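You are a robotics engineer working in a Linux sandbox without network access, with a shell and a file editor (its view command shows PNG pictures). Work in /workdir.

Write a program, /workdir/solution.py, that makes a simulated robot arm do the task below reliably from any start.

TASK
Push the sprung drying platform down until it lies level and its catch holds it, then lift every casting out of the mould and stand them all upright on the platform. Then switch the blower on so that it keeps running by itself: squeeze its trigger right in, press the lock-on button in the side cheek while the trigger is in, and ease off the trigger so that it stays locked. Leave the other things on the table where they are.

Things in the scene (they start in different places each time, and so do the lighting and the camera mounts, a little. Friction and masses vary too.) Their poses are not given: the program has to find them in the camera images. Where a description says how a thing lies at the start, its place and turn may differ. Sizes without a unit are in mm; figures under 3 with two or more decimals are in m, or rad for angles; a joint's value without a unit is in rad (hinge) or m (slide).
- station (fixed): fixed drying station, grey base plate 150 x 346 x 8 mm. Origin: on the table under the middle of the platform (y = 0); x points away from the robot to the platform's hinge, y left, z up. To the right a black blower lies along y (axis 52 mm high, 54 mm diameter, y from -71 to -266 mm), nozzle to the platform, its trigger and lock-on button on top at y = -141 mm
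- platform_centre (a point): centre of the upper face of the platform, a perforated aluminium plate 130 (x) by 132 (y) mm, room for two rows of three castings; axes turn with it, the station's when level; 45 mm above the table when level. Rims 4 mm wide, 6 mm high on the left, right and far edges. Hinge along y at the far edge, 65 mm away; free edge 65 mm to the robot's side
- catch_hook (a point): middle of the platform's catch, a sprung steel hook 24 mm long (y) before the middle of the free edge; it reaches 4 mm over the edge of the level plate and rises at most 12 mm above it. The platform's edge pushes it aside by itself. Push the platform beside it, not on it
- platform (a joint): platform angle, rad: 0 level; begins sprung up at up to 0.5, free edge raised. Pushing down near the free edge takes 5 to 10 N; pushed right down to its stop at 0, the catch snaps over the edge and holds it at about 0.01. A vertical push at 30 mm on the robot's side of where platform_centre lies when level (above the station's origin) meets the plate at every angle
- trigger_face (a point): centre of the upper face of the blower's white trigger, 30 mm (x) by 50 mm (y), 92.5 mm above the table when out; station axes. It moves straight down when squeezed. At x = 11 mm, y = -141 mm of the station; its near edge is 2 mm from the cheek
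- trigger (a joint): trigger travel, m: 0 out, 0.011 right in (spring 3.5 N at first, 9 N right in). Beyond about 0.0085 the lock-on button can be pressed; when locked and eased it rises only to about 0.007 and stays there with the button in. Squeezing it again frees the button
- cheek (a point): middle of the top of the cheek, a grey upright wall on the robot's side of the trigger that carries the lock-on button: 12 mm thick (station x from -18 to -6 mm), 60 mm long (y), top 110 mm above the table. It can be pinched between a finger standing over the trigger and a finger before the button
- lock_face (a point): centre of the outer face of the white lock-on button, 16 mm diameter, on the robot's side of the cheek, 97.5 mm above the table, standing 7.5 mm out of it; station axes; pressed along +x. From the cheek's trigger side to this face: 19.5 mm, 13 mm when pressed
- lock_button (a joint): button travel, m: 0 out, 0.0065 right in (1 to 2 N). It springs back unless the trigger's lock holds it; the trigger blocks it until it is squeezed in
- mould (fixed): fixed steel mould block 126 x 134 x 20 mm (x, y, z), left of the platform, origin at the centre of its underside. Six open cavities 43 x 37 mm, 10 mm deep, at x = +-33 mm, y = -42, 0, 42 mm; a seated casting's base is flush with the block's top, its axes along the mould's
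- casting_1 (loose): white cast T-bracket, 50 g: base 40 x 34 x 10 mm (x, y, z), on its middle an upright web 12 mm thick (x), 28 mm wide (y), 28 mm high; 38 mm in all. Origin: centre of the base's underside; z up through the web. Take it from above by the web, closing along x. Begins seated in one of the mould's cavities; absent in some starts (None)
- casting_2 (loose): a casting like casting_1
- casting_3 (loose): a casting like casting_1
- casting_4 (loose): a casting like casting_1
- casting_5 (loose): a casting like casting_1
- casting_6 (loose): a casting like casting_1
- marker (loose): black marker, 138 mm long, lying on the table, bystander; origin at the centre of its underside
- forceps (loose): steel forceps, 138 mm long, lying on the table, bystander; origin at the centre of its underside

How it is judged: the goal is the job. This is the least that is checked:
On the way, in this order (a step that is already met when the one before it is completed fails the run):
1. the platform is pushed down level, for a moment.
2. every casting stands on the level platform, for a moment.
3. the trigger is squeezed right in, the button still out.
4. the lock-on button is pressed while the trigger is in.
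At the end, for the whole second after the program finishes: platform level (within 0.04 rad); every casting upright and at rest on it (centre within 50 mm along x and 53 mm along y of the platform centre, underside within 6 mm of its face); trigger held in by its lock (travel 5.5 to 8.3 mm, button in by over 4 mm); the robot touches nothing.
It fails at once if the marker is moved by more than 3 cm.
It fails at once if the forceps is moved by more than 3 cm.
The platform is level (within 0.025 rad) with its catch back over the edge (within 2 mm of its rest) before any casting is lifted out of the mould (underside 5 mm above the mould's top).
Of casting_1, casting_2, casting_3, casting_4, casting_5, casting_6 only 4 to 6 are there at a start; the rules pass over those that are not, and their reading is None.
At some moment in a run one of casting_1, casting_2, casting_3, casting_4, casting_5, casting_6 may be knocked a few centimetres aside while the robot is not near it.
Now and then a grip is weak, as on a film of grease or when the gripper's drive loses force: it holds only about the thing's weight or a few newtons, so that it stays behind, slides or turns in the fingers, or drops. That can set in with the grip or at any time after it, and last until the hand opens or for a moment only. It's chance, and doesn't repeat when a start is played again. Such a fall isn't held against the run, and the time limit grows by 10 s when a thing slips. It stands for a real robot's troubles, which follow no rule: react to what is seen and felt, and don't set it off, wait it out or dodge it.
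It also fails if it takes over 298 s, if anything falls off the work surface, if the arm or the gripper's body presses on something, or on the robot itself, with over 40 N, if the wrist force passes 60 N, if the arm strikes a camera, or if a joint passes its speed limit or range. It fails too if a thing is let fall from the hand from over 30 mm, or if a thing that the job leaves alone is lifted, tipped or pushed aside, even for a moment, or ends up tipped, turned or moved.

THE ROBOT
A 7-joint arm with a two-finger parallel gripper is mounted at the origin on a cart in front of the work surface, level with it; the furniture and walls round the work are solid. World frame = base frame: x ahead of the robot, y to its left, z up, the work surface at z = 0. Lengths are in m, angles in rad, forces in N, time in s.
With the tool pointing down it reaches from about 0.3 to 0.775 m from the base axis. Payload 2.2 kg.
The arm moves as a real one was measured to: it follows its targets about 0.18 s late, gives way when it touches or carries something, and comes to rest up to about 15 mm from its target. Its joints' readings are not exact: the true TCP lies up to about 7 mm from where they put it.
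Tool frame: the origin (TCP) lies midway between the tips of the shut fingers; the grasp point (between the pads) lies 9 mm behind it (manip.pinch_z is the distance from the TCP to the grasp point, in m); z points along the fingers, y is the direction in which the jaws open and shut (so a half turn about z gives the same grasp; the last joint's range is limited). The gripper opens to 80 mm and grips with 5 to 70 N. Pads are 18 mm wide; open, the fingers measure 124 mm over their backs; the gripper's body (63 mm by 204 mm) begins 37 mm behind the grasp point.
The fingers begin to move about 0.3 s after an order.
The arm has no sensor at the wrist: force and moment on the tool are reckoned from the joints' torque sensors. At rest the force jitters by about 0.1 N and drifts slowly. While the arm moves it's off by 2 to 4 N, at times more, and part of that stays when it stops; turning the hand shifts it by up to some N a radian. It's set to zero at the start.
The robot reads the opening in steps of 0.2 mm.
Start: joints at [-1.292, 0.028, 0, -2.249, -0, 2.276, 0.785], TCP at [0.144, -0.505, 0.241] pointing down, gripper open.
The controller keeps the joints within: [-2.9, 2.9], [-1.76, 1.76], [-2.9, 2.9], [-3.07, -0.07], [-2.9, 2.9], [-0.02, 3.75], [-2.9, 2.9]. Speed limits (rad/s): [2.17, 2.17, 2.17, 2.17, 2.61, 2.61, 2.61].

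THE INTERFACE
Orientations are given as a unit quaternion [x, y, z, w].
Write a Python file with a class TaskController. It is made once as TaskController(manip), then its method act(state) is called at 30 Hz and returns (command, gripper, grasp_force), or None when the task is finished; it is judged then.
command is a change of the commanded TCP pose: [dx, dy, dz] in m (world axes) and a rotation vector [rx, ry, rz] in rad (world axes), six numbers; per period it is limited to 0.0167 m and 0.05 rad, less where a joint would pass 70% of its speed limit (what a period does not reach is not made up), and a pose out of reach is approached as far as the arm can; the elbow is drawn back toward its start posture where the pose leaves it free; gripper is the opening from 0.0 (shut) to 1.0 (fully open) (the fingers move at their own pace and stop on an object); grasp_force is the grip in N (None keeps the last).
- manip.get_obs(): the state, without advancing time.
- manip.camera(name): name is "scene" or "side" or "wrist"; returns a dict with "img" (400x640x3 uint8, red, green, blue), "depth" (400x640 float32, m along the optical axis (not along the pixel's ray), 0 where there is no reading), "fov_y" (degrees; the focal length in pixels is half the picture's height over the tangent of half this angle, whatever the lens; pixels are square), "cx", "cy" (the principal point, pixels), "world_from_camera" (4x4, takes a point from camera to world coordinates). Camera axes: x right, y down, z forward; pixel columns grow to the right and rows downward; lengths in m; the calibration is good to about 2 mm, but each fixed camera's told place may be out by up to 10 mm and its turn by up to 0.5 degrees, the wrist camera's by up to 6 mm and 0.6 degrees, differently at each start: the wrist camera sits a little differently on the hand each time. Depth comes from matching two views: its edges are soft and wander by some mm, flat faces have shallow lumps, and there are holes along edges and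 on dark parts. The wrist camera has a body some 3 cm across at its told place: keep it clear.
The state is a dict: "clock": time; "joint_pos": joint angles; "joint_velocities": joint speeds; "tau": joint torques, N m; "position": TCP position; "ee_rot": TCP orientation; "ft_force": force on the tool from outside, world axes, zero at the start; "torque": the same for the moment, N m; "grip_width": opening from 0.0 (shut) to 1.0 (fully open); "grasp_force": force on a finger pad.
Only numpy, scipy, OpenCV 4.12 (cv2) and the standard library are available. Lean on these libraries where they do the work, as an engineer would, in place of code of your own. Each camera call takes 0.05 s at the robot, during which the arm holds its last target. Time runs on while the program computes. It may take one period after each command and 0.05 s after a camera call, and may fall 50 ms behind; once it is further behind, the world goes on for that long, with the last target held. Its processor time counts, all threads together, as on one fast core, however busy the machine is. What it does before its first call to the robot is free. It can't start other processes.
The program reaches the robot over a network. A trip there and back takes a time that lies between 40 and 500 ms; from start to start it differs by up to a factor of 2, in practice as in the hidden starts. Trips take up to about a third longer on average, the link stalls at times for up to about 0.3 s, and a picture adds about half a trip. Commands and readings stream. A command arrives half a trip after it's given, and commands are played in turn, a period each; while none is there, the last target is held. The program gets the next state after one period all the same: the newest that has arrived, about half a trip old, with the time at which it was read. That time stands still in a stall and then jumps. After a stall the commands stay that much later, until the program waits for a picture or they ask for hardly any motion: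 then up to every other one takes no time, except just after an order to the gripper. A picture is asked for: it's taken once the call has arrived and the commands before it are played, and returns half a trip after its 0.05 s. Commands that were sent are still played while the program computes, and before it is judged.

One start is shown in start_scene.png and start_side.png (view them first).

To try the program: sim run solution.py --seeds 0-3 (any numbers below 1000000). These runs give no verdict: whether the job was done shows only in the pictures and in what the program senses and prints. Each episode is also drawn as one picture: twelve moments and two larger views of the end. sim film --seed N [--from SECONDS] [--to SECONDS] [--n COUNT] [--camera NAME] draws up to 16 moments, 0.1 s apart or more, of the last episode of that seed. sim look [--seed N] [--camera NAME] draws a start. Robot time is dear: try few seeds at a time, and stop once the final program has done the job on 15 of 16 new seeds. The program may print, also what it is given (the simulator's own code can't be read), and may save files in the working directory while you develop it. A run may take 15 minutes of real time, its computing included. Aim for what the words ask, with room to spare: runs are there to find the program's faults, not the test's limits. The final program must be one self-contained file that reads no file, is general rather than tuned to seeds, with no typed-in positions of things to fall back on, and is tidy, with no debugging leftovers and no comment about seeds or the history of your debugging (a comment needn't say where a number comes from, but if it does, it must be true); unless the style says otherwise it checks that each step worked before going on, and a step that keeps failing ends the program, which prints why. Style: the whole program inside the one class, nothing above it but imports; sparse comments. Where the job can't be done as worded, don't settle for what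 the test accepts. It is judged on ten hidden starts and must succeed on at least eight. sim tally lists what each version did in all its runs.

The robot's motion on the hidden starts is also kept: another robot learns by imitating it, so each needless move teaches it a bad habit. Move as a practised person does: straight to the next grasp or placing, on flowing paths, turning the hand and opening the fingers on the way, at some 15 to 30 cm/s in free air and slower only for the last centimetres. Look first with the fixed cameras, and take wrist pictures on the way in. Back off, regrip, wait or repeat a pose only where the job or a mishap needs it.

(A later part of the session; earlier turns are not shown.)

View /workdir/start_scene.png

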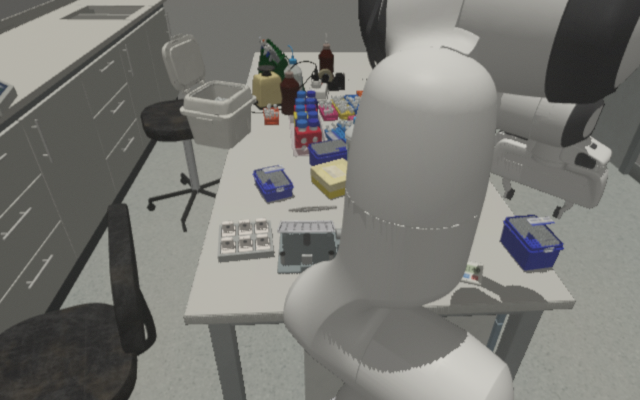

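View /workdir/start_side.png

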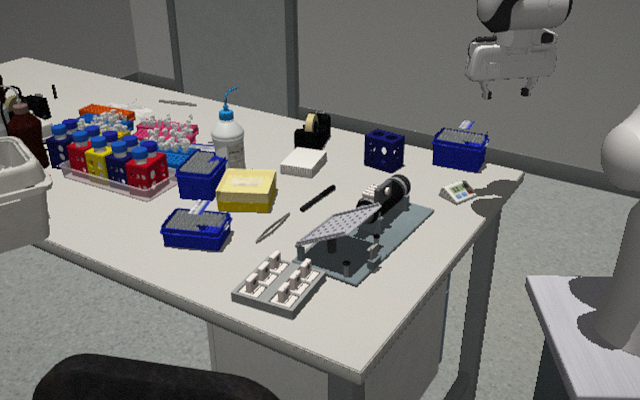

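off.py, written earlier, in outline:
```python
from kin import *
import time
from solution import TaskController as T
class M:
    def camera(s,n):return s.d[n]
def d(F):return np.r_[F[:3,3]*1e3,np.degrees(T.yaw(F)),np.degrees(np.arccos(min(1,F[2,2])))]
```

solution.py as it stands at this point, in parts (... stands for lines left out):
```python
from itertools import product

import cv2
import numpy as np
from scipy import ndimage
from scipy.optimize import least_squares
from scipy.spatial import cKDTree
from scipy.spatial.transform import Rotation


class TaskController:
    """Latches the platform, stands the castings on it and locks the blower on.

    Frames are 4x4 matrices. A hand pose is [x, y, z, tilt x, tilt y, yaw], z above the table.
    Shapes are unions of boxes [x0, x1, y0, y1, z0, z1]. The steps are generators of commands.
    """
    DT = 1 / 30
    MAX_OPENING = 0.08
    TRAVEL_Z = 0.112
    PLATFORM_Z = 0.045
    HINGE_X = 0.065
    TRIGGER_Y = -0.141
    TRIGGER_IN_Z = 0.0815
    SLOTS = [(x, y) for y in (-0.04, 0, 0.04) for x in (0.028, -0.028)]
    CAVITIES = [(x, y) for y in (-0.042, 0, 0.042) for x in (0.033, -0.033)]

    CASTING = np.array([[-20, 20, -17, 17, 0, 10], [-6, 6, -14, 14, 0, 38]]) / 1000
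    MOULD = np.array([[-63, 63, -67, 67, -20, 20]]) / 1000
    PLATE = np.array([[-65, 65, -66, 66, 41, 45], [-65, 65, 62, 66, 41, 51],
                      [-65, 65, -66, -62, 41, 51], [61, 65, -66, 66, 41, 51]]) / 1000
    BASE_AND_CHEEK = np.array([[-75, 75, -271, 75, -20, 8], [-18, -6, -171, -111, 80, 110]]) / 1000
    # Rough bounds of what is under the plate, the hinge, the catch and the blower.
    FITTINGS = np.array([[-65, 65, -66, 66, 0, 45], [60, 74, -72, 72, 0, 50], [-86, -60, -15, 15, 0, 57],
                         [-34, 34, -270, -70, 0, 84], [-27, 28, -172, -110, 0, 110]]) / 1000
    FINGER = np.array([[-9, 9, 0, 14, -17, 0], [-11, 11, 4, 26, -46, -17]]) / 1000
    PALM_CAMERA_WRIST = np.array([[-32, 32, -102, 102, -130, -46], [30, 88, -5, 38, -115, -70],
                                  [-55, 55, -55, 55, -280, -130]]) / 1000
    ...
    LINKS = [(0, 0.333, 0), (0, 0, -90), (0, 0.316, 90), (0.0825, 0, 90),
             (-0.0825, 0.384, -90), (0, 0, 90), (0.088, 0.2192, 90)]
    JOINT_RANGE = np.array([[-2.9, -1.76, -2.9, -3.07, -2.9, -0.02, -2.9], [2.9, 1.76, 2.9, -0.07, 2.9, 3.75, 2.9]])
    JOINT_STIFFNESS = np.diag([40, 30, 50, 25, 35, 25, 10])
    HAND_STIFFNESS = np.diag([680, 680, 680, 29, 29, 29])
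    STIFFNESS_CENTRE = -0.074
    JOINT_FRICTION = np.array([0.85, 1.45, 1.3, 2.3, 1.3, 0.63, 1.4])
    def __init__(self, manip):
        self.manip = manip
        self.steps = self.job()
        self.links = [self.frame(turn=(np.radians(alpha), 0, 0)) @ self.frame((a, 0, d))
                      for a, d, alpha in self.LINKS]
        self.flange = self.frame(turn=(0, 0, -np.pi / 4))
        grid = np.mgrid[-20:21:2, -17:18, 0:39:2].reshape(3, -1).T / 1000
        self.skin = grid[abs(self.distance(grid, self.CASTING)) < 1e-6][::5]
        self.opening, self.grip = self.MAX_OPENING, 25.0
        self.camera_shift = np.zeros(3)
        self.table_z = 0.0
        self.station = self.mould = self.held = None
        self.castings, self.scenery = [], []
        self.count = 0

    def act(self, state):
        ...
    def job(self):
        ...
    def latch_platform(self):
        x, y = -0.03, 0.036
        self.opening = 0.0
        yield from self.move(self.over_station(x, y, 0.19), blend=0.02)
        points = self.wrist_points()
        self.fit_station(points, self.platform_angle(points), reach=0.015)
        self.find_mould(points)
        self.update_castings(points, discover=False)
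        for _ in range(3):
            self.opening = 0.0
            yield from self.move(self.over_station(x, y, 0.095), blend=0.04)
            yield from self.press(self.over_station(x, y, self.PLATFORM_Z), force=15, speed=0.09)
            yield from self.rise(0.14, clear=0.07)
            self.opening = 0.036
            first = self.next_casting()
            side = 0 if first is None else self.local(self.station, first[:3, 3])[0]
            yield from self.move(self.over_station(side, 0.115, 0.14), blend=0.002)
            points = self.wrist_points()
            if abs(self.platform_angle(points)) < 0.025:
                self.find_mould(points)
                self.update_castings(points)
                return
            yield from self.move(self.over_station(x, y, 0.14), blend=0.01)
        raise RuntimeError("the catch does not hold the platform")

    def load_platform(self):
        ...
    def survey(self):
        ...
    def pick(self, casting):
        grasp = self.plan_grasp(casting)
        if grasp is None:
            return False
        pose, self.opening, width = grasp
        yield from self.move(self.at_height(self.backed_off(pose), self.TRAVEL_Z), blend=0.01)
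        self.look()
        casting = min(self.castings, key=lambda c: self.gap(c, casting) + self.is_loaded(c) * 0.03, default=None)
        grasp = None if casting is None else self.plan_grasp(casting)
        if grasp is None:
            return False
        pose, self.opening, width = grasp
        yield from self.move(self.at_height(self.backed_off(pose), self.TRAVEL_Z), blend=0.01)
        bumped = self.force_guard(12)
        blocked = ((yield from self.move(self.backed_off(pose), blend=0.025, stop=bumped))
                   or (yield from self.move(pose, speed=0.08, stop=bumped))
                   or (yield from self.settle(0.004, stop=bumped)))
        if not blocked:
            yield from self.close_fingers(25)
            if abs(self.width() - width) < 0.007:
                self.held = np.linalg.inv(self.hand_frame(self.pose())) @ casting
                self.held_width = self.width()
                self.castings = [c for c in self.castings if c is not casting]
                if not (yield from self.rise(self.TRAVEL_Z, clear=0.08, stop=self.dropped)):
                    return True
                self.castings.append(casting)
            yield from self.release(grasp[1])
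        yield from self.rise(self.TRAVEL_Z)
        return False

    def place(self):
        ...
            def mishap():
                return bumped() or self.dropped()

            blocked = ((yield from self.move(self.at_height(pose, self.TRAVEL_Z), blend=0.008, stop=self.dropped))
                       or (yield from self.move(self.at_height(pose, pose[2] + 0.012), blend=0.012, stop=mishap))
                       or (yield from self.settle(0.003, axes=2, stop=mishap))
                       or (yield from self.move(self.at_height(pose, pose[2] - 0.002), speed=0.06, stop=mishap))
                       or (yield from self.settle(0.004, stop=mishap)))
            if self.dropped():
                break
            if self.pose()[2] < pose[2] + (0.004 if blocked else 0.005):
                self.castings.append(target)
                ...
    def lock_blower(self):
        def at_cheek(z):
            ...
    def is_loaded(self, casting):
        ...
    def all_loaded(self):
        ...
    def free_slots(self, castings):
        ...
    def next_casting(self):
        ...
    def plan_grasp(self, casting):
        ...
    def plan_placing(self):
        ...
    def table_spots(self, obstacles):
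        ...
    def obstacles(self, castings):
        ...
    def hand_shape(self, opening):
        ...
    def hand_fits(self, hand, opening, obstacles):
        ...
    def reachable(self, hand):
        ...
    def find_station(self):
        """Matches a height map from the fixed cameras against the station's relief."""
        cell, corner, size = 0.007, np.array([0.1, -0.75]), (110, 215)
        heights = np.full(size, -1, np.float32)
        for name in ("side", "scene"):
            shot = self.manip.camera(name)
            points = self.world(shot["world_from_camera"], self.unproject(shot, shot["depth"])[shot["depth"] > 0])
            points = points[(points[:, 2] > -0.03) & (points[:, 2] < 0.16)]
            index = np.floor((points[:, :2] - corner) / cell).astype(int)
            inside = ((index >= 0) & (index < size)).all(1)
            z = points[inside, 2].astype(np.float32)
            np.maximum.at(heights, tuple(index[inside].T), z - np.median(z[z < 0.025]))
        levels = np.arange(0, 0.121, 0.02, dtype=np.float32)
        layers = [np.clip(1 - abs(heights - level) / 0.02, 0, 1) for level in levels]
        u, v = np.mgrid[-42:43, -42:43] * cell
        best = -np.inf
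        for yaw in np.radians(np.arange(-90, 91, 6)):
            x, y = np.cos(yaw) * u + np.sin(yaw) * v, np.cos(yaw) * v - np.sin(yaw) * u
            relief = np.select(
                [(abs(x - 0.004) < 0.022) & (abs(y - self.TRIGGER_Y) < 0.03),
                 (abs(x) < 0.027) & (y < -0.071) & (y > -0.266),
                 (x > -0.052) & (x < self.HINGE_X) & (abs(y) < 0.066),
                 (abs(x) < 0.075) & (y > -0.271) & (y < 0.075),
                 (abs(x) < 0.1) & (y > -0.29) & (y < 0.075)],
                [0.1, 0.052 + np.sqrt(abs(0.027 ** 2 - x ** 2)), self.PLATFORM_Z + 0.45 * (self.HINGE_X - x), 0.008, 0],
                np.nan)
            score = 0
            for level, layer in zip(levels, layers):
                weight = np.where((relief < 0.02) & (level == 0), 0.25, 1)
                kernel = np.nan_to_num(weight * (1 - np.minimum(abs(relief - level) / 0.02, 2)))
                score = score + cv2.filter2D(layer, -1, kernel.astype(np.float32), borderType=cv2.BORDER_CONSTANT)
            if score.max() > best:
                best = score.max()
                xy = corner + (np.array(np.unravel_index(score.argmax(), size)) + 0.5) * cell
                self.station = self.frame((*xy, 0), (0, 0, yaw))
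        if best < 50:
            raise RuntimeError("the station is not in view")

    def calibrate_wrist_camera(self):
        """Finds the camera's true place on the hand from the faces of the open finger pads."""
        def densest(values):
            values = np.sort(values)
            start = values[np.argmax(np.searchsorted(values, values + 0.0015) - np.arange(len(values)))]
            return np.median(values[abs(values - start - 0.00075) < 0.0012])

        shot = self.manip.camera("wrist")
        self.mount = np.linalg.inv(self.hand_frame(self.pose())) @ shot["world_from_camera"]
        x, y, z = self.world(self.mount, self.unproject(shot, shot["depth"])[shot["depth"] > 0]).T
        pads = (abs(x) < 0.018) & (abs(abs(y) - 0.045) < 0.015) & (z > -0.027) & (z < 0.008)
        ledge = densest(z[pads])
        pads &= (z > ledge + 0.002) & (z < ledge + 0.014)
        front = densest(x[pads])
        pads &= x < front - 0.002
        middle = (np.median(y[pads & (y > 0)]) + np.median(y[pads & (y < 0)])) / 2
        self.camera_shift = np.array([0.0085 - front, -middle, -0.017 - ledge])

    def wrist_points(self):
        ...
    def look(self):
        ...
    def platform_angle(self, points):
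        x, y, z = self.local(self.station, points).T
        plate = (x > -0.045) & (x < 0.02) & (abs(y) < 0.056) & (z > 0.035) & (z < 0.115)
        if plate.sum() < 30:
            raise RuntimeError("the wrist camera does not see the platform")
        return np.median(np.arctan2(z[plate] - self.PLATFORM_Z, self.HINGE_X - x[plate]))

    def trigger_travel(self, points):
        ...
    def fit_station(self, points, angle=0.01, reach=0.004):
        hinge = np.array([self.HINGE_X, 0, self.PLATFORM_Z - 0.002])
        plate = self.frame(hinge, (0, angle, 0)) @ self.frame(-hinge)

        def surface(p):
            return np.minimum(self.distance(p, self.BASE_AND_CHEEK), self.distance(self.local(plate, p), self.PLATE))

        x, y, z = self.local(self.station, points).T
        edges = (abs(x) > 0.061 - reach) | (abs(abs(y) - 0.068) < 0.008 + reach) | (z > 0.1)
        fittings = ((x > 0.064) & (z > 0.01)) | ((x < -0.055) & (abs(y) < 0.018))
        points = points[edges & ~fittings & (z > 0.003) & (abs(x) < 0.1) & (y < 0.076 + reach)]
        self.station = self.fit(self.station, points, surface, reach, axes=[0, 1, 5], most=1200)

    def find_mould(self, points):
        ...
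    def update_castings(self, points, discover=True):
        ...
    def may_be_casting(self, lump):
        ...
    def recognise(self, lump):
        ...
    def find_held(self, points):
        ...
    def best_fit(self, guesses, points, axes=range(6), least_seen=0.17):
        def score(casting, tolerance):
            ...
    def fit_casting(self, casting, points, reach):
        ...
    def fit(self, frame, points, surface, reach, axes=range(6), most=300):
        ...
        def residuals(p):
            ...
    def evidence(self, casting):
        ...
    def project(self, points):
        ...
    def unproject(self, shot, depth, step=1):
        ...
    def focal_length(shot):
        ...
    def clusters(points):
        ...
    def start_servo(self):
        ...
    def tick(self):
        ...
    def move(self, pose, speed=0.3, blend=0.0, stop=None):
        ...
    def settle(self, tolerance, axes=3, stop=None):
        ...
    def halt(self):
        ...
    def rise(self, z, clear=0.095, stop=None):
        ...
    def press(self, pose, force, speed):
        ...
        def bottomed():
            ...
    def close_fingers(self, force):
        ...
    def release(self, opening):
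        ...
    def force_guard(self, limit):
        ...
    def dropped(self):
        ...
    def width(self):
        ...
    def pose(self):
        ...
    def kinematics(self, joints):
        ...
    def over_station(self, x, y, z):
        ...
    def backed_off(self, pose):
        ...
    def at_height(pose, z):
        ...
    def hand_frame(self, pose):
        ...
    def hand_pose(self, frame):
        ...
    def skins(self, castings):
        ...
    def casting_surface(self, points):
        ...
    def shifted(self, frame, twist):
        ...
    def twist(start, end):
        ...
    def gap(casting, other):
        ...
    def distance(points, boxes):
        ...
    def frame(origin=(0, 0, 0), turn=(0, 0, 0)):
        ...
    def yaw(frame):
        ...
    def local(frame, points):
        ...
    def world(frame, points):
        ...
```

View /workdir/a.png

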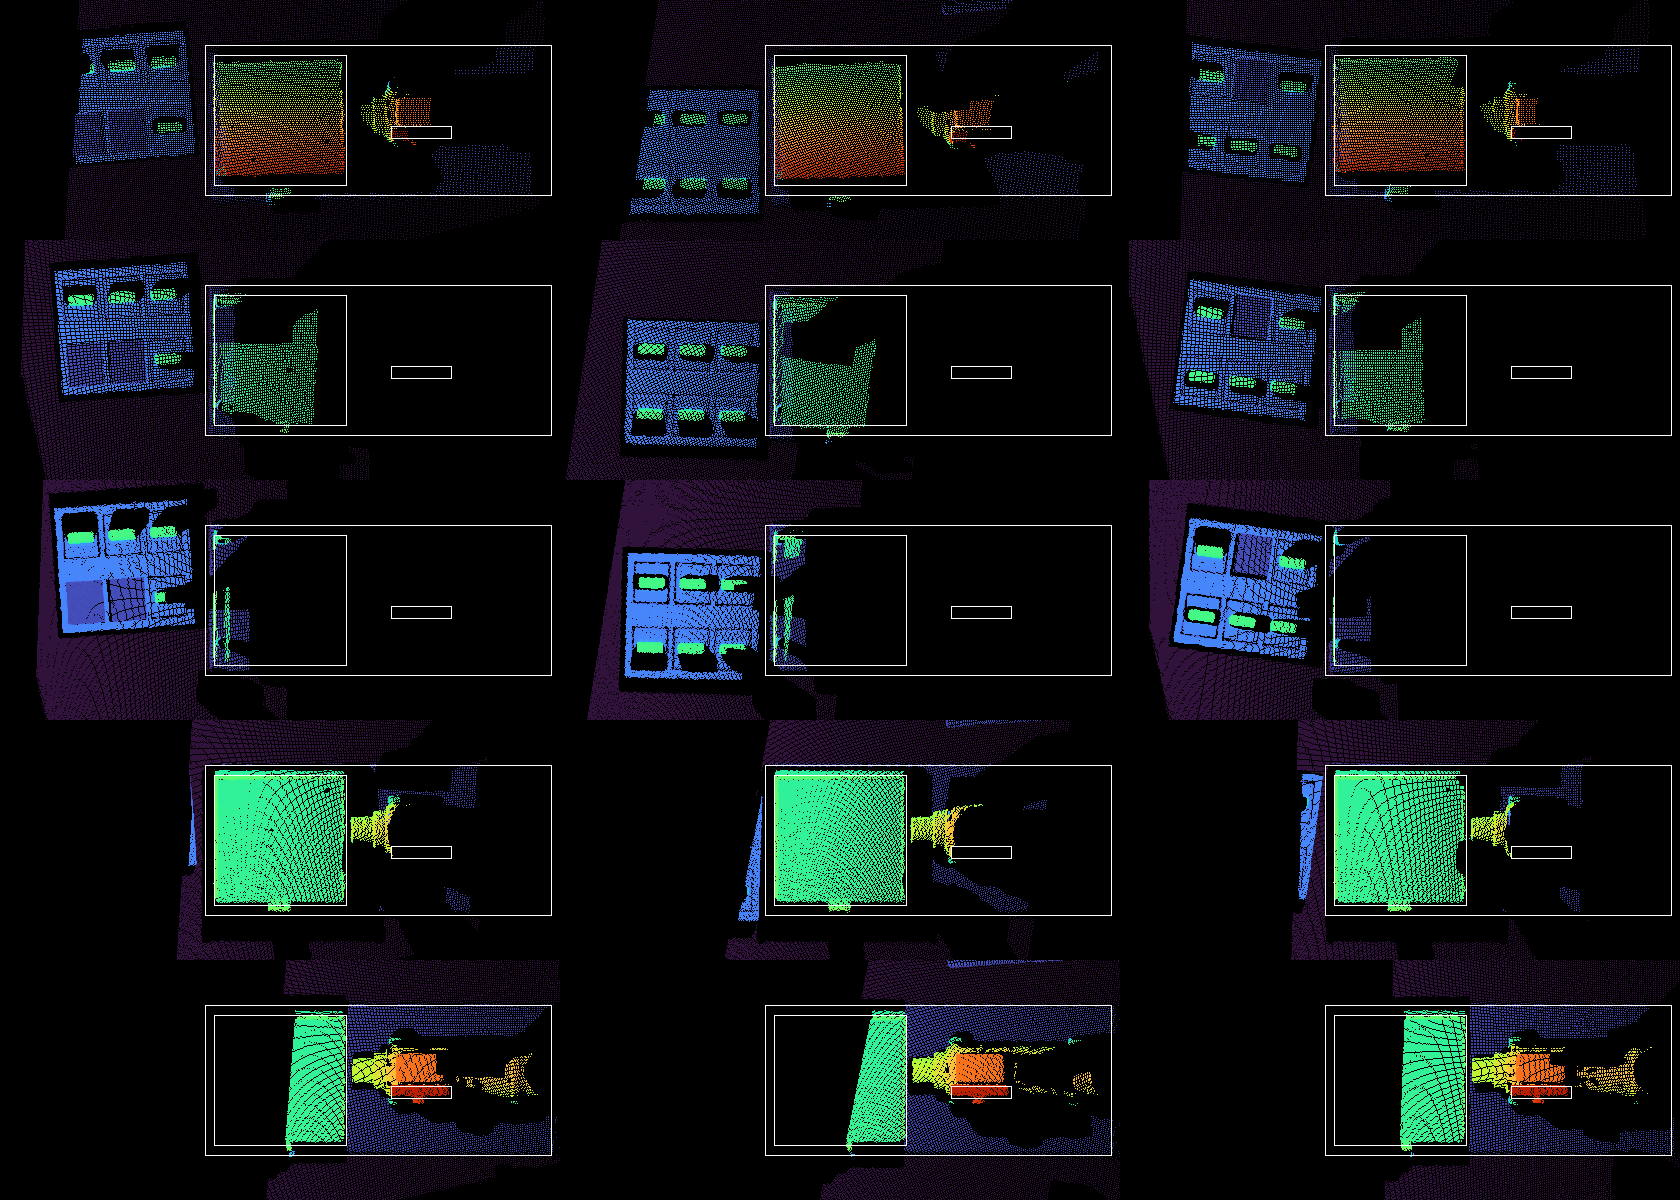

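```bash
cd /workdir; cat > geo.py <<'E'
from off import *
f='d/ex_490714.pkl'
log,pics,b=pickle.load(open(f,'rb'));m=M();m.d=pickle.load(open(f.replace('ex_','cap_'),'rb'));c=T(m);c.state=m.d['st'];c.start_servo();c.find_station();c.calibrate_wrist_camera()
PP={}
for p in pics[1:]:
    m.d={'wrist':p};c.state=p['st'];c.wrist_points();P=c.world(c.camera,c.unproject(p,c.depth)[c.depth>0]);PP[p['n']]=P[P[:,2]<min(.115,c.hand[2,3]-.005)]
P=PP['plat'];q=c.local(c.station,P);k=(abs(q[:,2]-.0505)<.002)&(q[:,1]>-.06)&(q[:,1]<.09)&(abs(q[:,0])<.08)&((q[:,0]>0)|(abs(q[:,1])>.03))
S=c.frame((.4743+.002,-.1798-.002,0),(0,0,np.radians(-42.9)))
q=c.local(S,P);k=(q[:,2]>.043)&((q[:,0]<.06)|(q[:,2]>.0495))
for i in range(5):S=c.fit(S,P[k],lambda p:c.distance(p,c.PLATE),.004,[0,1,5],20000);print(d(S))
a=np.full((1500,1900,3),255,np.uint8)
def sc(u,v,u0,v0,col,s=8):
    x=(u*1e3*s+u0).astype(int);y=(v0-v*1e3*s).astype(int);k=(x>=0)&(x<1900)&(y>=0)&(y<1500);a[y[k],x[k]]=col
for x in range(-110,111,5):cv2.line(a,(950+x*8,0),(950+x*8,1500),(220,220,220));cv2.putText(a,str(x),(940+x*8,12),0,.35,0)
for n,col in(('over',(0,150,0)),('mould',(255,0,0)),('plat',(0,0,255)),('trig',(0,0,0))):
    q=c.local(S,PP[n])
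    k=(abs(q[:,1])<.055)|(abs(q[:,1]+.141)<.02)&(n=='trig')|(abs(q[:,1]-.072)<.002);sc(q[k,0],q[k,2],950,920,col)
    k=(abs(q[:,0]-.04)<.005)&(q[:,2]<.066);sc(q[k,1],q[k,2],950,1470,col)
cv2.imwrite('a.png',a)
E
python3 geo.py
```

View /workdir/a.png

```text
[ 474.  -179.5    0.   -42.8    0. ]
[ 474.  -179.5    0.   -42.8    0. ]
[ 473.9 -179.4    0.   -42.8    0. ]
[ 473.9 -179.4    0.   -42.8    0. ]
[ 473.9 -179.4    0.   -42.8    0. ]
```

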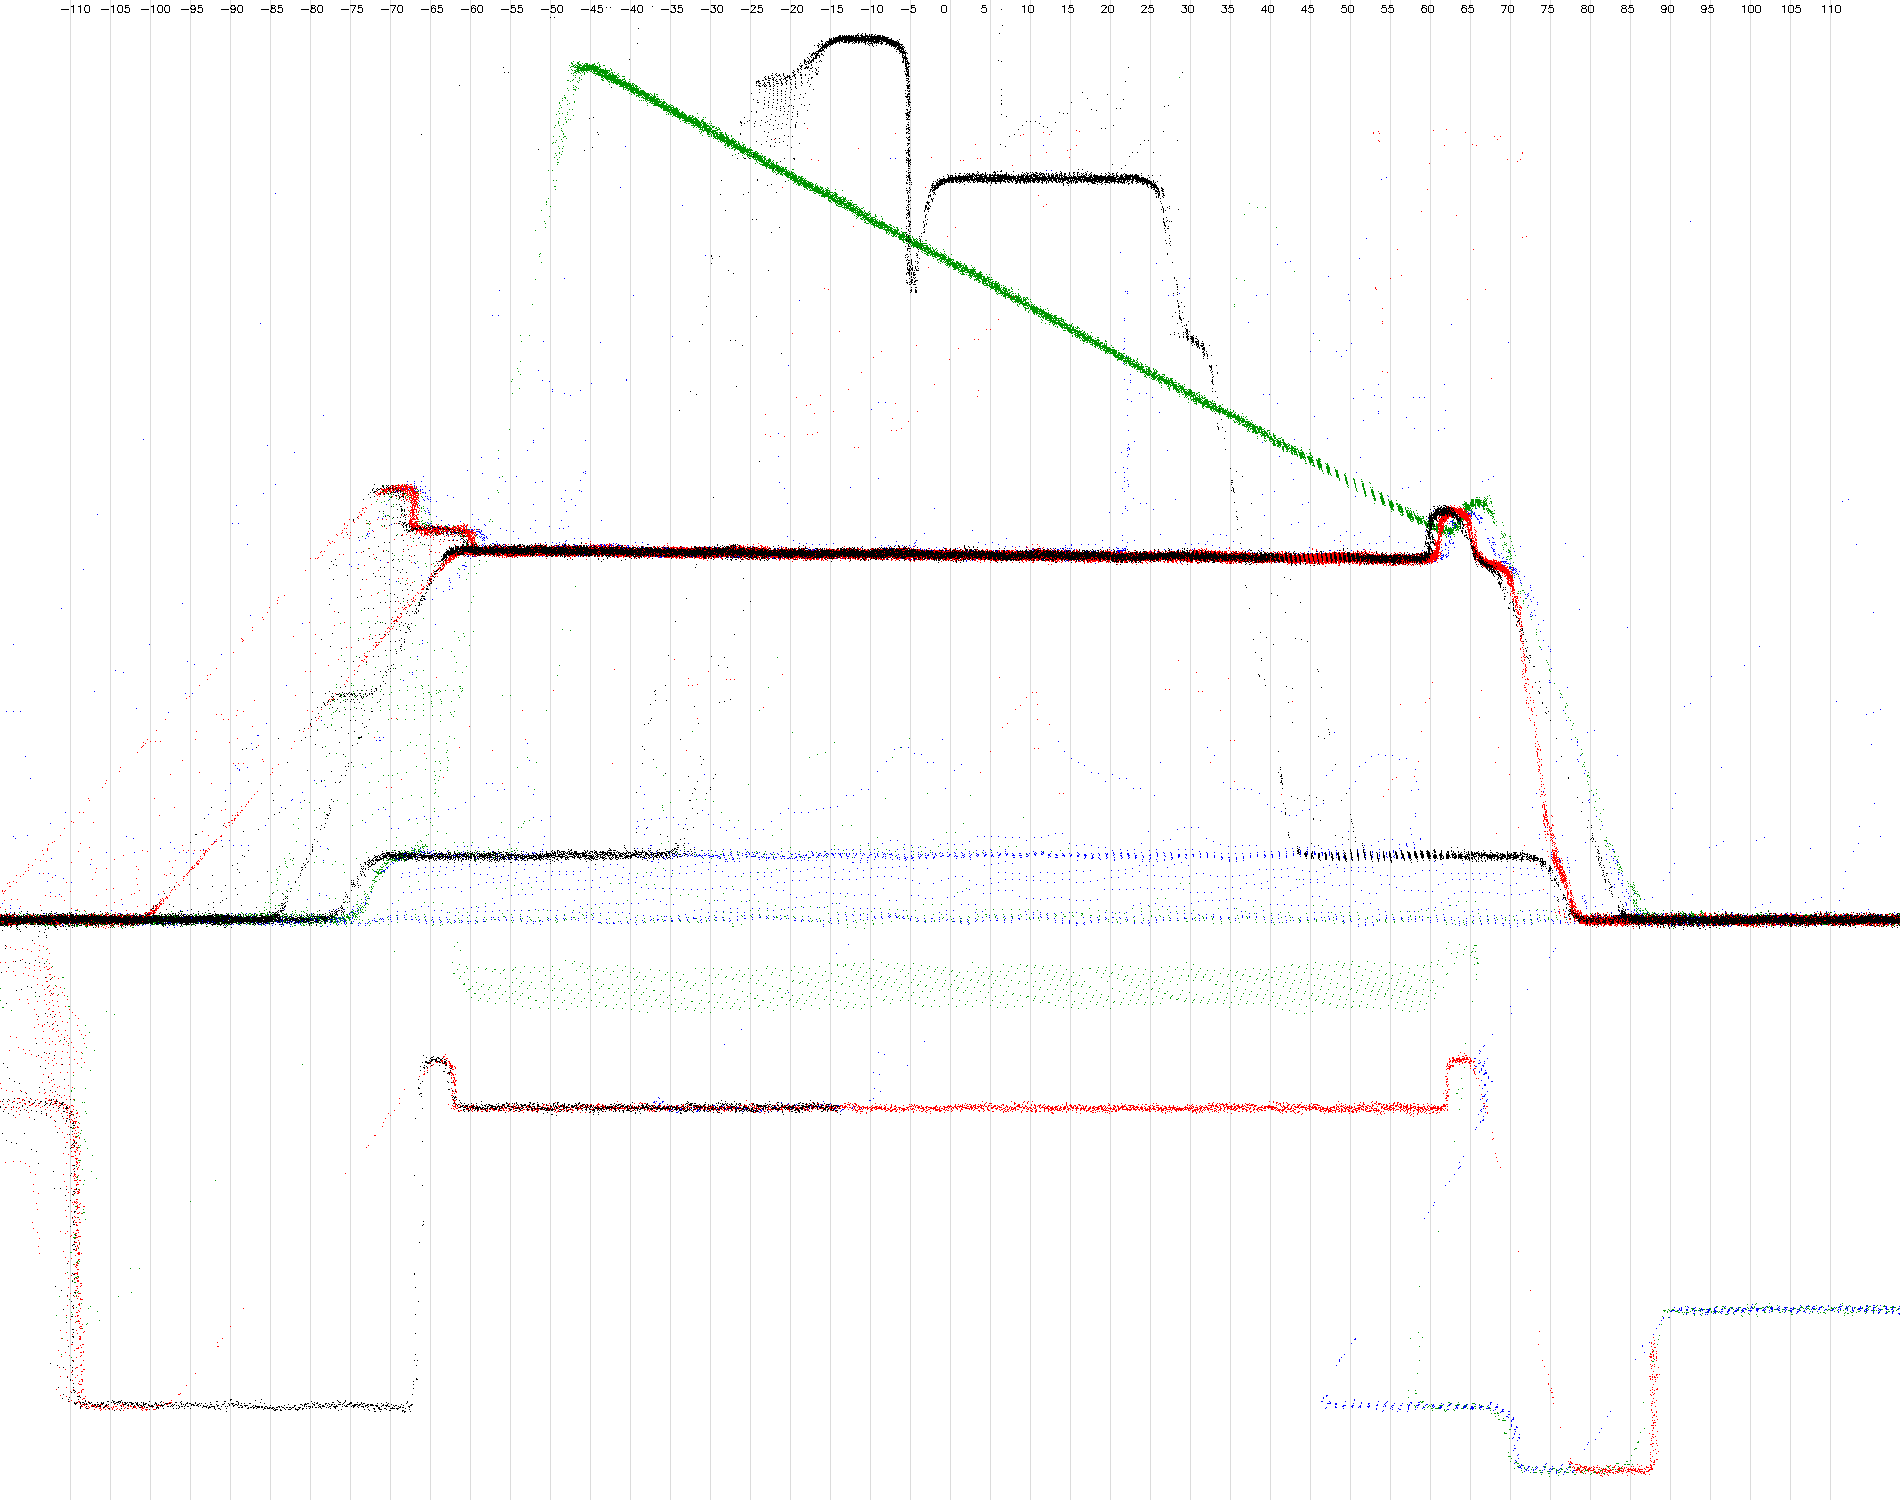

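```bash
cd /workdir; cat > ed.py <<'E'
def sub(*pairs):
    s=open('solution.py').read()
    for a,b in zip(pairs[::2],pairs[1::2]):
        assert s.count(a)==1,(s.count(a),a)
        s=s.replace(a,b)
    open('solution.py','w').write(s)
E
python3 - <<'E'
from ed import sub
sub("[-75, 75, -271, 75, -20, 8]","[-75, 75, -276, 70, -20, 8]",
"[61, 65, -66, 66, 41, 51]]","[61, 65, -66, 66, 41, 51], [61, 70, -66, 66, 36, 44]]",
"(y > -0.271) & (y < 0.075)","(y > -0.276) & (y < 0.07)",
"self.PLATFORM_Z - 0.002])","self.PLATFORM_Z - 0.005])",
"""        fittings = ((x > 0.064) & (z > 0.01)) | ((x < -0.055) & (abs(y) < 0.018))
        points = points[edges & ~fittings & (z > 0.003) & (abs(x) < 0.1) & (y < 0.076 + reach)]""",
"""        catch = (x < -0.055) & (abs(y) < 0.018)
        points = points[edges & ~catch & ((abs(z - 0.007) < 0.004) | (z > 0.04)) & (abs(x) < 0.1) & (y < 0.07 + reach)]""",
"(abs(abs(y) - 0.068) < 0.008 + reach)","(abs(abs(y) - 0.066) < 0.004 + reach)",
"        return np.median(np.arctan2(z[plate] - self.PLATFORM_Z, self.HINGE_X - x[plate]))",
"""        step = plate.sum() // 200 + 1
        return -np.arctan(theilslopes(z[plate][::step], x[plate][::step])[0])""",
"(x < 0.02) & (abs(y) < 0.056)","(x < 0.05) & (abs(y) < 0.058)",
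"import Rotation\n","import Rotation\nfrom scipy.stats import theilslopes\n",
"        self.fit_station(points, self.platform_angle(points), reach=0.015)\n",
"        for reach in (0.02, 0.01, 0.004):\n            self.fit_station(points, self.platform_angle(points), reach)\n")
E
OMP_NUM_THREADS=1 python3 off.py | grep -v '^          '
cat > dbg.py <<'E'

import pickle, time
Base = TaskController
np.set_printoptions(precision=1, suppress=True, linewidth=200)
class TaskController(Base):
    def __init__(s, m):
        s.log=[]; s.pics=[]; s.id=None; s.last=''
        class W:
            pinch_z=m.pinch_z
            def camera(_, n):
                c=m.camera(n)
                if s.id is None: s.id=int(abs(c['world_from_camera'][0,3])*1e6); print('id',s.id)
                s.pics.append(dict(c,n=n,st=s.state,pre={k:getattr(s,k,None) for k in ('station','mould','held','held_width','table_z','count','mount','camera_shift','goal')},castings=list(s.castings)))
                return c
        super().__init__(W())
    def d(s,F,ref=None):
        F=np.linalg.inv(s.station if ref is None else ref)@F
        return np.r_[F[:3,3]*1e3,np.degrees(s.yaw(F)),np.degrees(np.arccos(np.clip(F[2,2],-1,1)))]
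    def p(s,*a): print('%.1f'%s.state['clock'],*a)
    def act(s, st):
        try: o=super().act(st)
        except Exception:
            import traceback; print(traceback.format_exc()); o=None
        g=s.steps; n=[]
        while g is not None and g.gi_frame: n.append(g.gi_code.co_name); g=g.gi_yieldfrom
        s.log.append(dict(st,ref=s.reference,exp=s.expected,cmd=s.commanded,pose=s.pose(),goal=s.goal,w=s.opening,n=n,S=s.station,sl=s.sliding,trim=s.trim))
        if o is None:
            s.p('END',*[s.d(c) for c in s.castings])
            pickle.dump((s.log,s.pics),open('d/run_%d.pkl'%s.id,'wb'))
        return o
    def err(s): return np.r_[(s.pose()-s.goal)[:3]@s.station[:3,:3]*1e3,np.degrees((s.pose()-s.goal)[3:])]
    def look(s):
        t=time.process_time(); old=list(s.castings); r=super().look(); t=time.process_time()-t
        new=[s.d(c) for c in s.castings if not any(s.gap(c,o)<.005 for o in old)]
        gone=[s.d(c) for c in old if not any(s.gap(c,o)<.005 for o in s.castings)]
        if new or gone or t>.1: s.p('look %.2fs'%t,len(s.castings),s.count,'NEW',*new,'GONE',*gone)
        return r
    def survey(s):
        s.p('SURVEY'); yield from super().survey()
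    def close_fingers(s,f):
        yield from super().close_fingers(f); s.ce=s.err()[:3]
        if abs(s.width()-.012)>.001: s.p('closed',s.err(),'%.1f'%(s.width()*1e3))
    def release(s,w):
        s.p('grasp err',getattr(s,'ce',0),'release',s.err(),'held',None if s.held is None else s.d(s.held,np.eye(4))); yield from super().release(w)
    def press(s,pose,force,speed):
        r=yield from super().press(pose,force,speed); s.p('press',r,s.local(s.station,s.pose()[:3])*1e3,s.state['ft_force']); return r
E
cat > r.sh <<'E'
cat solution.py dbg.py $2 > dev.py; sim run dev.py --seeds $1
E
time sh r.sh 0-1
```

```text
d/ex_490714.pkl [ 481.5 -186.5    0.   -48.     0. ] [ 2.8 -2.3  3. ] 0.372422367
0.4931623187638043 [605.5 -88.5   0.  -39.4   0. ]
  over_mv 0.034 [ 475.8 -181.6    0.   -42.9    0. ] 1.8 3
0.5005075496456776 [605.9 -88.2   0.  -38.8   0. ]
     over 0.027 [ 474.9 -180.7    0.   -42.9    0. ] 1.8 3
0.010316550505411384 [606.2 -87.9   0.  -39.3   0. ]
 mould_mv 0.026 [ 474.9 -180.7    0.   -42.9    0. ] 2.1 4
    mould 0.025 [ 475.8 -180.3    0.   -42.9    0. ] 2.1 4
  mlow_mv 0.025 [ 476.2 -179.4    0.   -43.     0. ] 2.1 4
     mlow 0.023 [ 476.  -179.1    0.   -42.9    0. ] 2.0 4
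  plat_mv 0.017 [ 474.5 -179.8    0.   -42.8    0. ] 2.0 4
     plat 0.016 [ 474.4 -179.8    0.   -42.8    0. ] 2.0 4
  trig_mv 0.015 [ 473.1 -179.3    0.   -42.5    0. ] 1.6 4
     trig 0.015 [ 472.6 -178.8    0.   -42.2    0. ] 1.6 4
-0.00018960610492951835
(array([ 0.6, -0.1,  0. , -0. , -0. ,  1. ]), 0.032, 0.012) 0.008541096000000081
0.0007304300000001707
d/ex_508408.pkl [ 530.5 -270.5    0.   -30.     0. ] [1.9 3.9 2.2] 0.36214695100000016
0.49863129972420916 [ 580.  -107.7    0.   -29.4    0. ]
  over_mv 0.035 [ 533.3 -255.8    0.   -28.6    0. ] 2.5 6
0.4990803144284512 [ 582.2 -108.9    0.   -28.5    0. ]
     over 0.037 [ 535.4 -252.8    0.   -27.9    0. ] 2.6 6
0.007398625018680322 [ 583.6 -108.2    0.   -28.9    0. ]
 mould_mv 0.036 [ 535.4 -252.8    0.   -27.9    0. ] 2.7 6
    mould 0.036 [ 530.  -248.3    0.   -26.9    0. ] 2.7 6
  mlow_mv 0.033 [ 530.4 -247.5    0.   -27.     0. ] 2.5 6
     mlow 0.031 [ 530.5 -247.2    0.   -26.9    0. ] 2.4 6
  plat_mv 0.021 [ 528.4 -248.1    0.   -26.7    0. ] 2.7 6
     plat 0.018 [ 528.3 -248.4    0.   -26.6    0. ] 2.8 6
  trig_mv 0.020 [ 526.5 -248.1    0.   -26.4    0. ] 2.7 6
     trig 0.017 [ 526.1 -248.1    0.   -26.3    0. ] 2.7 6
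9.356538103327816e-05
(array([ 0.5, -0.1,  0. , -0. , -0. ,  1.1]), 0.032, 0.012) 0.008503936999999961
0.0007004990000001321
d/ex_514594.pkl [ 530.5 -214.5    0.   -42.     0. ] [ 4.2 -0.7  0.2] 0.36571391899999983
0.4990045130032037 [ 640.8 -100.1    0.   -49.8    0. ]
  over_mv 0.035 [ 534.  -211.9    0.   -43.7    0. ] 1.6 5
0.5018997011193167 [ 641.2 -100.9    0.   -49.8    0. ]
     over 0.034 [ 533.9 -211.6    0.   -43.3    0. ] 1.8 5
0.009626909334916814 [641.4 -99.7   0.  -49.4   0. ]
 mould_mv 0.036 [ 533.9 -211.6    0.   -43.3    0. ] 2.2 5
    mould 0.034 [ 530.3 -206.7    0.   -42.1    0. ] 2.3 5
  mlow_mv 0.031 [ 530.3 -205.5    0.   -41.9    0. ] 2.3 5
     mlow 0.028 [ 530.5 -205.5    0.   -41.9    0. ] 2.2 5
  plat_mv 0.018 [ 529.3 -206.     0.   -41.9    0. ] 2.2 5
     plat 0.017 [ 529.2 -206.2    0.   -41.9    0. ] 2.2 5
  trig_mv 0.017 [ 527.9 -205.8    0.   -41.4    0. ] 1.8 5
     trig 0.015 [ 528.  -205.7    0.   -41.5    0. ] 1.8 5
-0.0002793684707594335
(array([ 0.6, -0.1,  0. , -0. , -0. ,  0.7]), 0.032, 0.012) 0.008070416999999885
0.0006672300000003517
seed 0: ran (54.83 s, 0.47 s of it while the program computed)
  peaks (forces smoothed over 0.04 s; joint_speed as a share of its limit): {'wrist_N': 34.43, 'joint_speed': 0.41}
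  printed:
    id 490714
    5.1 press True [-32.   37.8  45. ] [-22.7  -6.1  19.9]
    10.4 grasp err [ 0.2 -1.1  1.7] release [-1.4  2.3  3.  -0.2  0.5 -1. ] held [  0.6  -0.1  16.2  89.9 178.9]
    14.3 SURVEY
    15.2 look 0.03s 4 4 NEW [ 68.7 116.7   9.7   2.8   0. ] GONE
    20.1 grasp err [-1.5  1.1  1.8] release [-1.8 -1.5  2.1  0.3  0.2  0.5] held [ -0.4   1.3  15.8  90.  179.4]
    26.6 grasp err [-1.8 -0.8  0.2] release [-1.3 -0.6  3.4  0.3  0.2 -0.2] held [  0.8   1.5  15.4  88.6 179.2]
    33.0 grasp err [ 0.1 -2.1  2.5] release [-2.7 -0.6  1.8  0.4  0.1  0.5] held [  2.6   0.   16.2  90.3 178.9]
    36.4 press True [ -15.7 -138.6   82.3] [-18.4  -4.2  15.7]
    37.2 closed [ 3.8  2.5 17.3 -0.  -1.2  0.4] 16.2
    37.2 grasp err [ 3.8  2.5 17.3] release [ 3.8  2.5 17.3 -0.  -1.2  0.4] held None
    41.0 press True [ -15.2 -139.8   82.2] [-19.2  -4.1  16.4]
    41.8 closed [ 4.   1.2 17.3 -0.2 -1.1  0.4] 16.7
    41.8 grasp err [ 4.   1.2 17.3] release [ 4.   1.2 17.3 -0.2 -1.1  0.4] held None
    45.6 press True [ -15.3 -140.3   82.2] [-21.1  -3.   18.7]
    46.5 closed [ 4.1  0.7 16.9 -0.2 -1.1  0.4] 17.0
    46.5 grasp err [ 4.1  0.7 16.9] release [ 4.1  0.7 16.9 -0.2 -1.1  0.4] held None
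    50.5 press True [ -15.3 -140.8   82.2] [-17.2  -4.7  13.8]
    51.3 closed [ 3.8  0.2 17.3 -0.2 -1.   0.4] 17.0
    51.3 grasp err [ 3.8  0.2 17.3] release [ 3.8  0.2 17.3 -0.2 -1.   0.4] held None
    Stopped: the blower's trigger does not stay locked
    53.1 END [ 27.6 -37.9  45.2  -0.5   0. ] [-27.5 -38.8  45.8  -1.    0. ] [26.9  2.3 45.3 -3.4  0. ] [-24.6   2.1  45.7  -1.6   0. ]
seed 1: ran (55.13 s, 0.52 s of it while the program computed)
  peaks (forces smoothed over 0.04 s; joint_speed as a share of its limit): {'wrist_N': 30.6, 'joint_speed': 0.29}
  printed:
    id 508408
    5.2 press True [-31.4  37.8  44.8] [-12.   17.3  20.5]
    10.1 grasp err [-0.1 -0.6  1.9] release [-3.7  1.6  0.8 -0.5  0.4 -0.9] held [  1.2   0.1  16.7  90.5 179. ]
    15.9 grasp err [ 0.6 -0.8  2.4] release [ 2.1  0.4  3.3  0.  -0.3  0.6] held [  2.   -0.7  16.6  90.5 178.8]
    21.5 grasp err [-0.3 -0.5  2. ] release [-3.9 -0.1  1.3  0.3  0.   0.5] held [  1.7   0.2  16.5  90.1 178.8]
    26.8 grasp err [-0.1 -1.7  2.8] release [-3.9 -1.5  1.5  0.3  0.2  0.5] held [  2.7   0.   17.1  90.1 179.1]
    32.3 grasp err [-0.4 -0.8  2.2] release [-4.5  0.5  0.7  0.3  0.1  0.6] held [  2.3   0.4  16.8  90.1 178.9]
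    37.6 grasp err [ 0.7 -2.   2.8] release [-2.1 -0.3  1.9  0.4  0.2  0.4] held [  1.7  -0.8  17.   90.1 179. ]
    41.1 press True [ -14.3 -138.4   81.7] [-5.9 14.2 12.5]
    42.0 closed [ 4.   2.4 18.9  0.2 -1.2  0.5] 17.0
    42.0 grasp err [ 4.   2.4 18.9] release [ 4.   2.4 18.9  0.2 -1.2  0.5] held None
    46.2 press True [ -15.4 -141.4   81.8] [-11.   14.3  14.3]
    47.0 closed [ 4.3 -0.4 23.5 -0.1 -0.9  0.6] 16.7
    47.0 grasp err [ 4.3 -0.4 23.5] release [ 4.3 -0.4 23.5 -0.1 -0.9  0.6] held None
    50.6 press True [ -15.8 -141.7   81.9] [-7.5 12.1 16. ]
    52.1 grasp err [ 1.8 -0.9 17.5] release [  1.6  -0.8 -14.4   0.   -0.6   0.6] held None
    Done: 6 castings on the platform, blower locked on
    53.5 END [-26.5 -38.4  45.6   2.    0. ] [ 30.4 -39.6  45.1   1.7   0. ] [-24.6   0.9  45.6  -2.9   0. ] [29.7 -0.1 45.1 -0.5  0. ] [-25.3  42.3  45.5   0.4   0. ] [31.7 41.8 45.1 -0.4  0. ]
seed 0 drawn, picture: /workdir/pics/film_13_0.png
seed 1 drawn, picture: /workdir/pics/film_13_1.png
2 run

real	1m0.040s
user	0m0.031s
sys	0m0.004s
```

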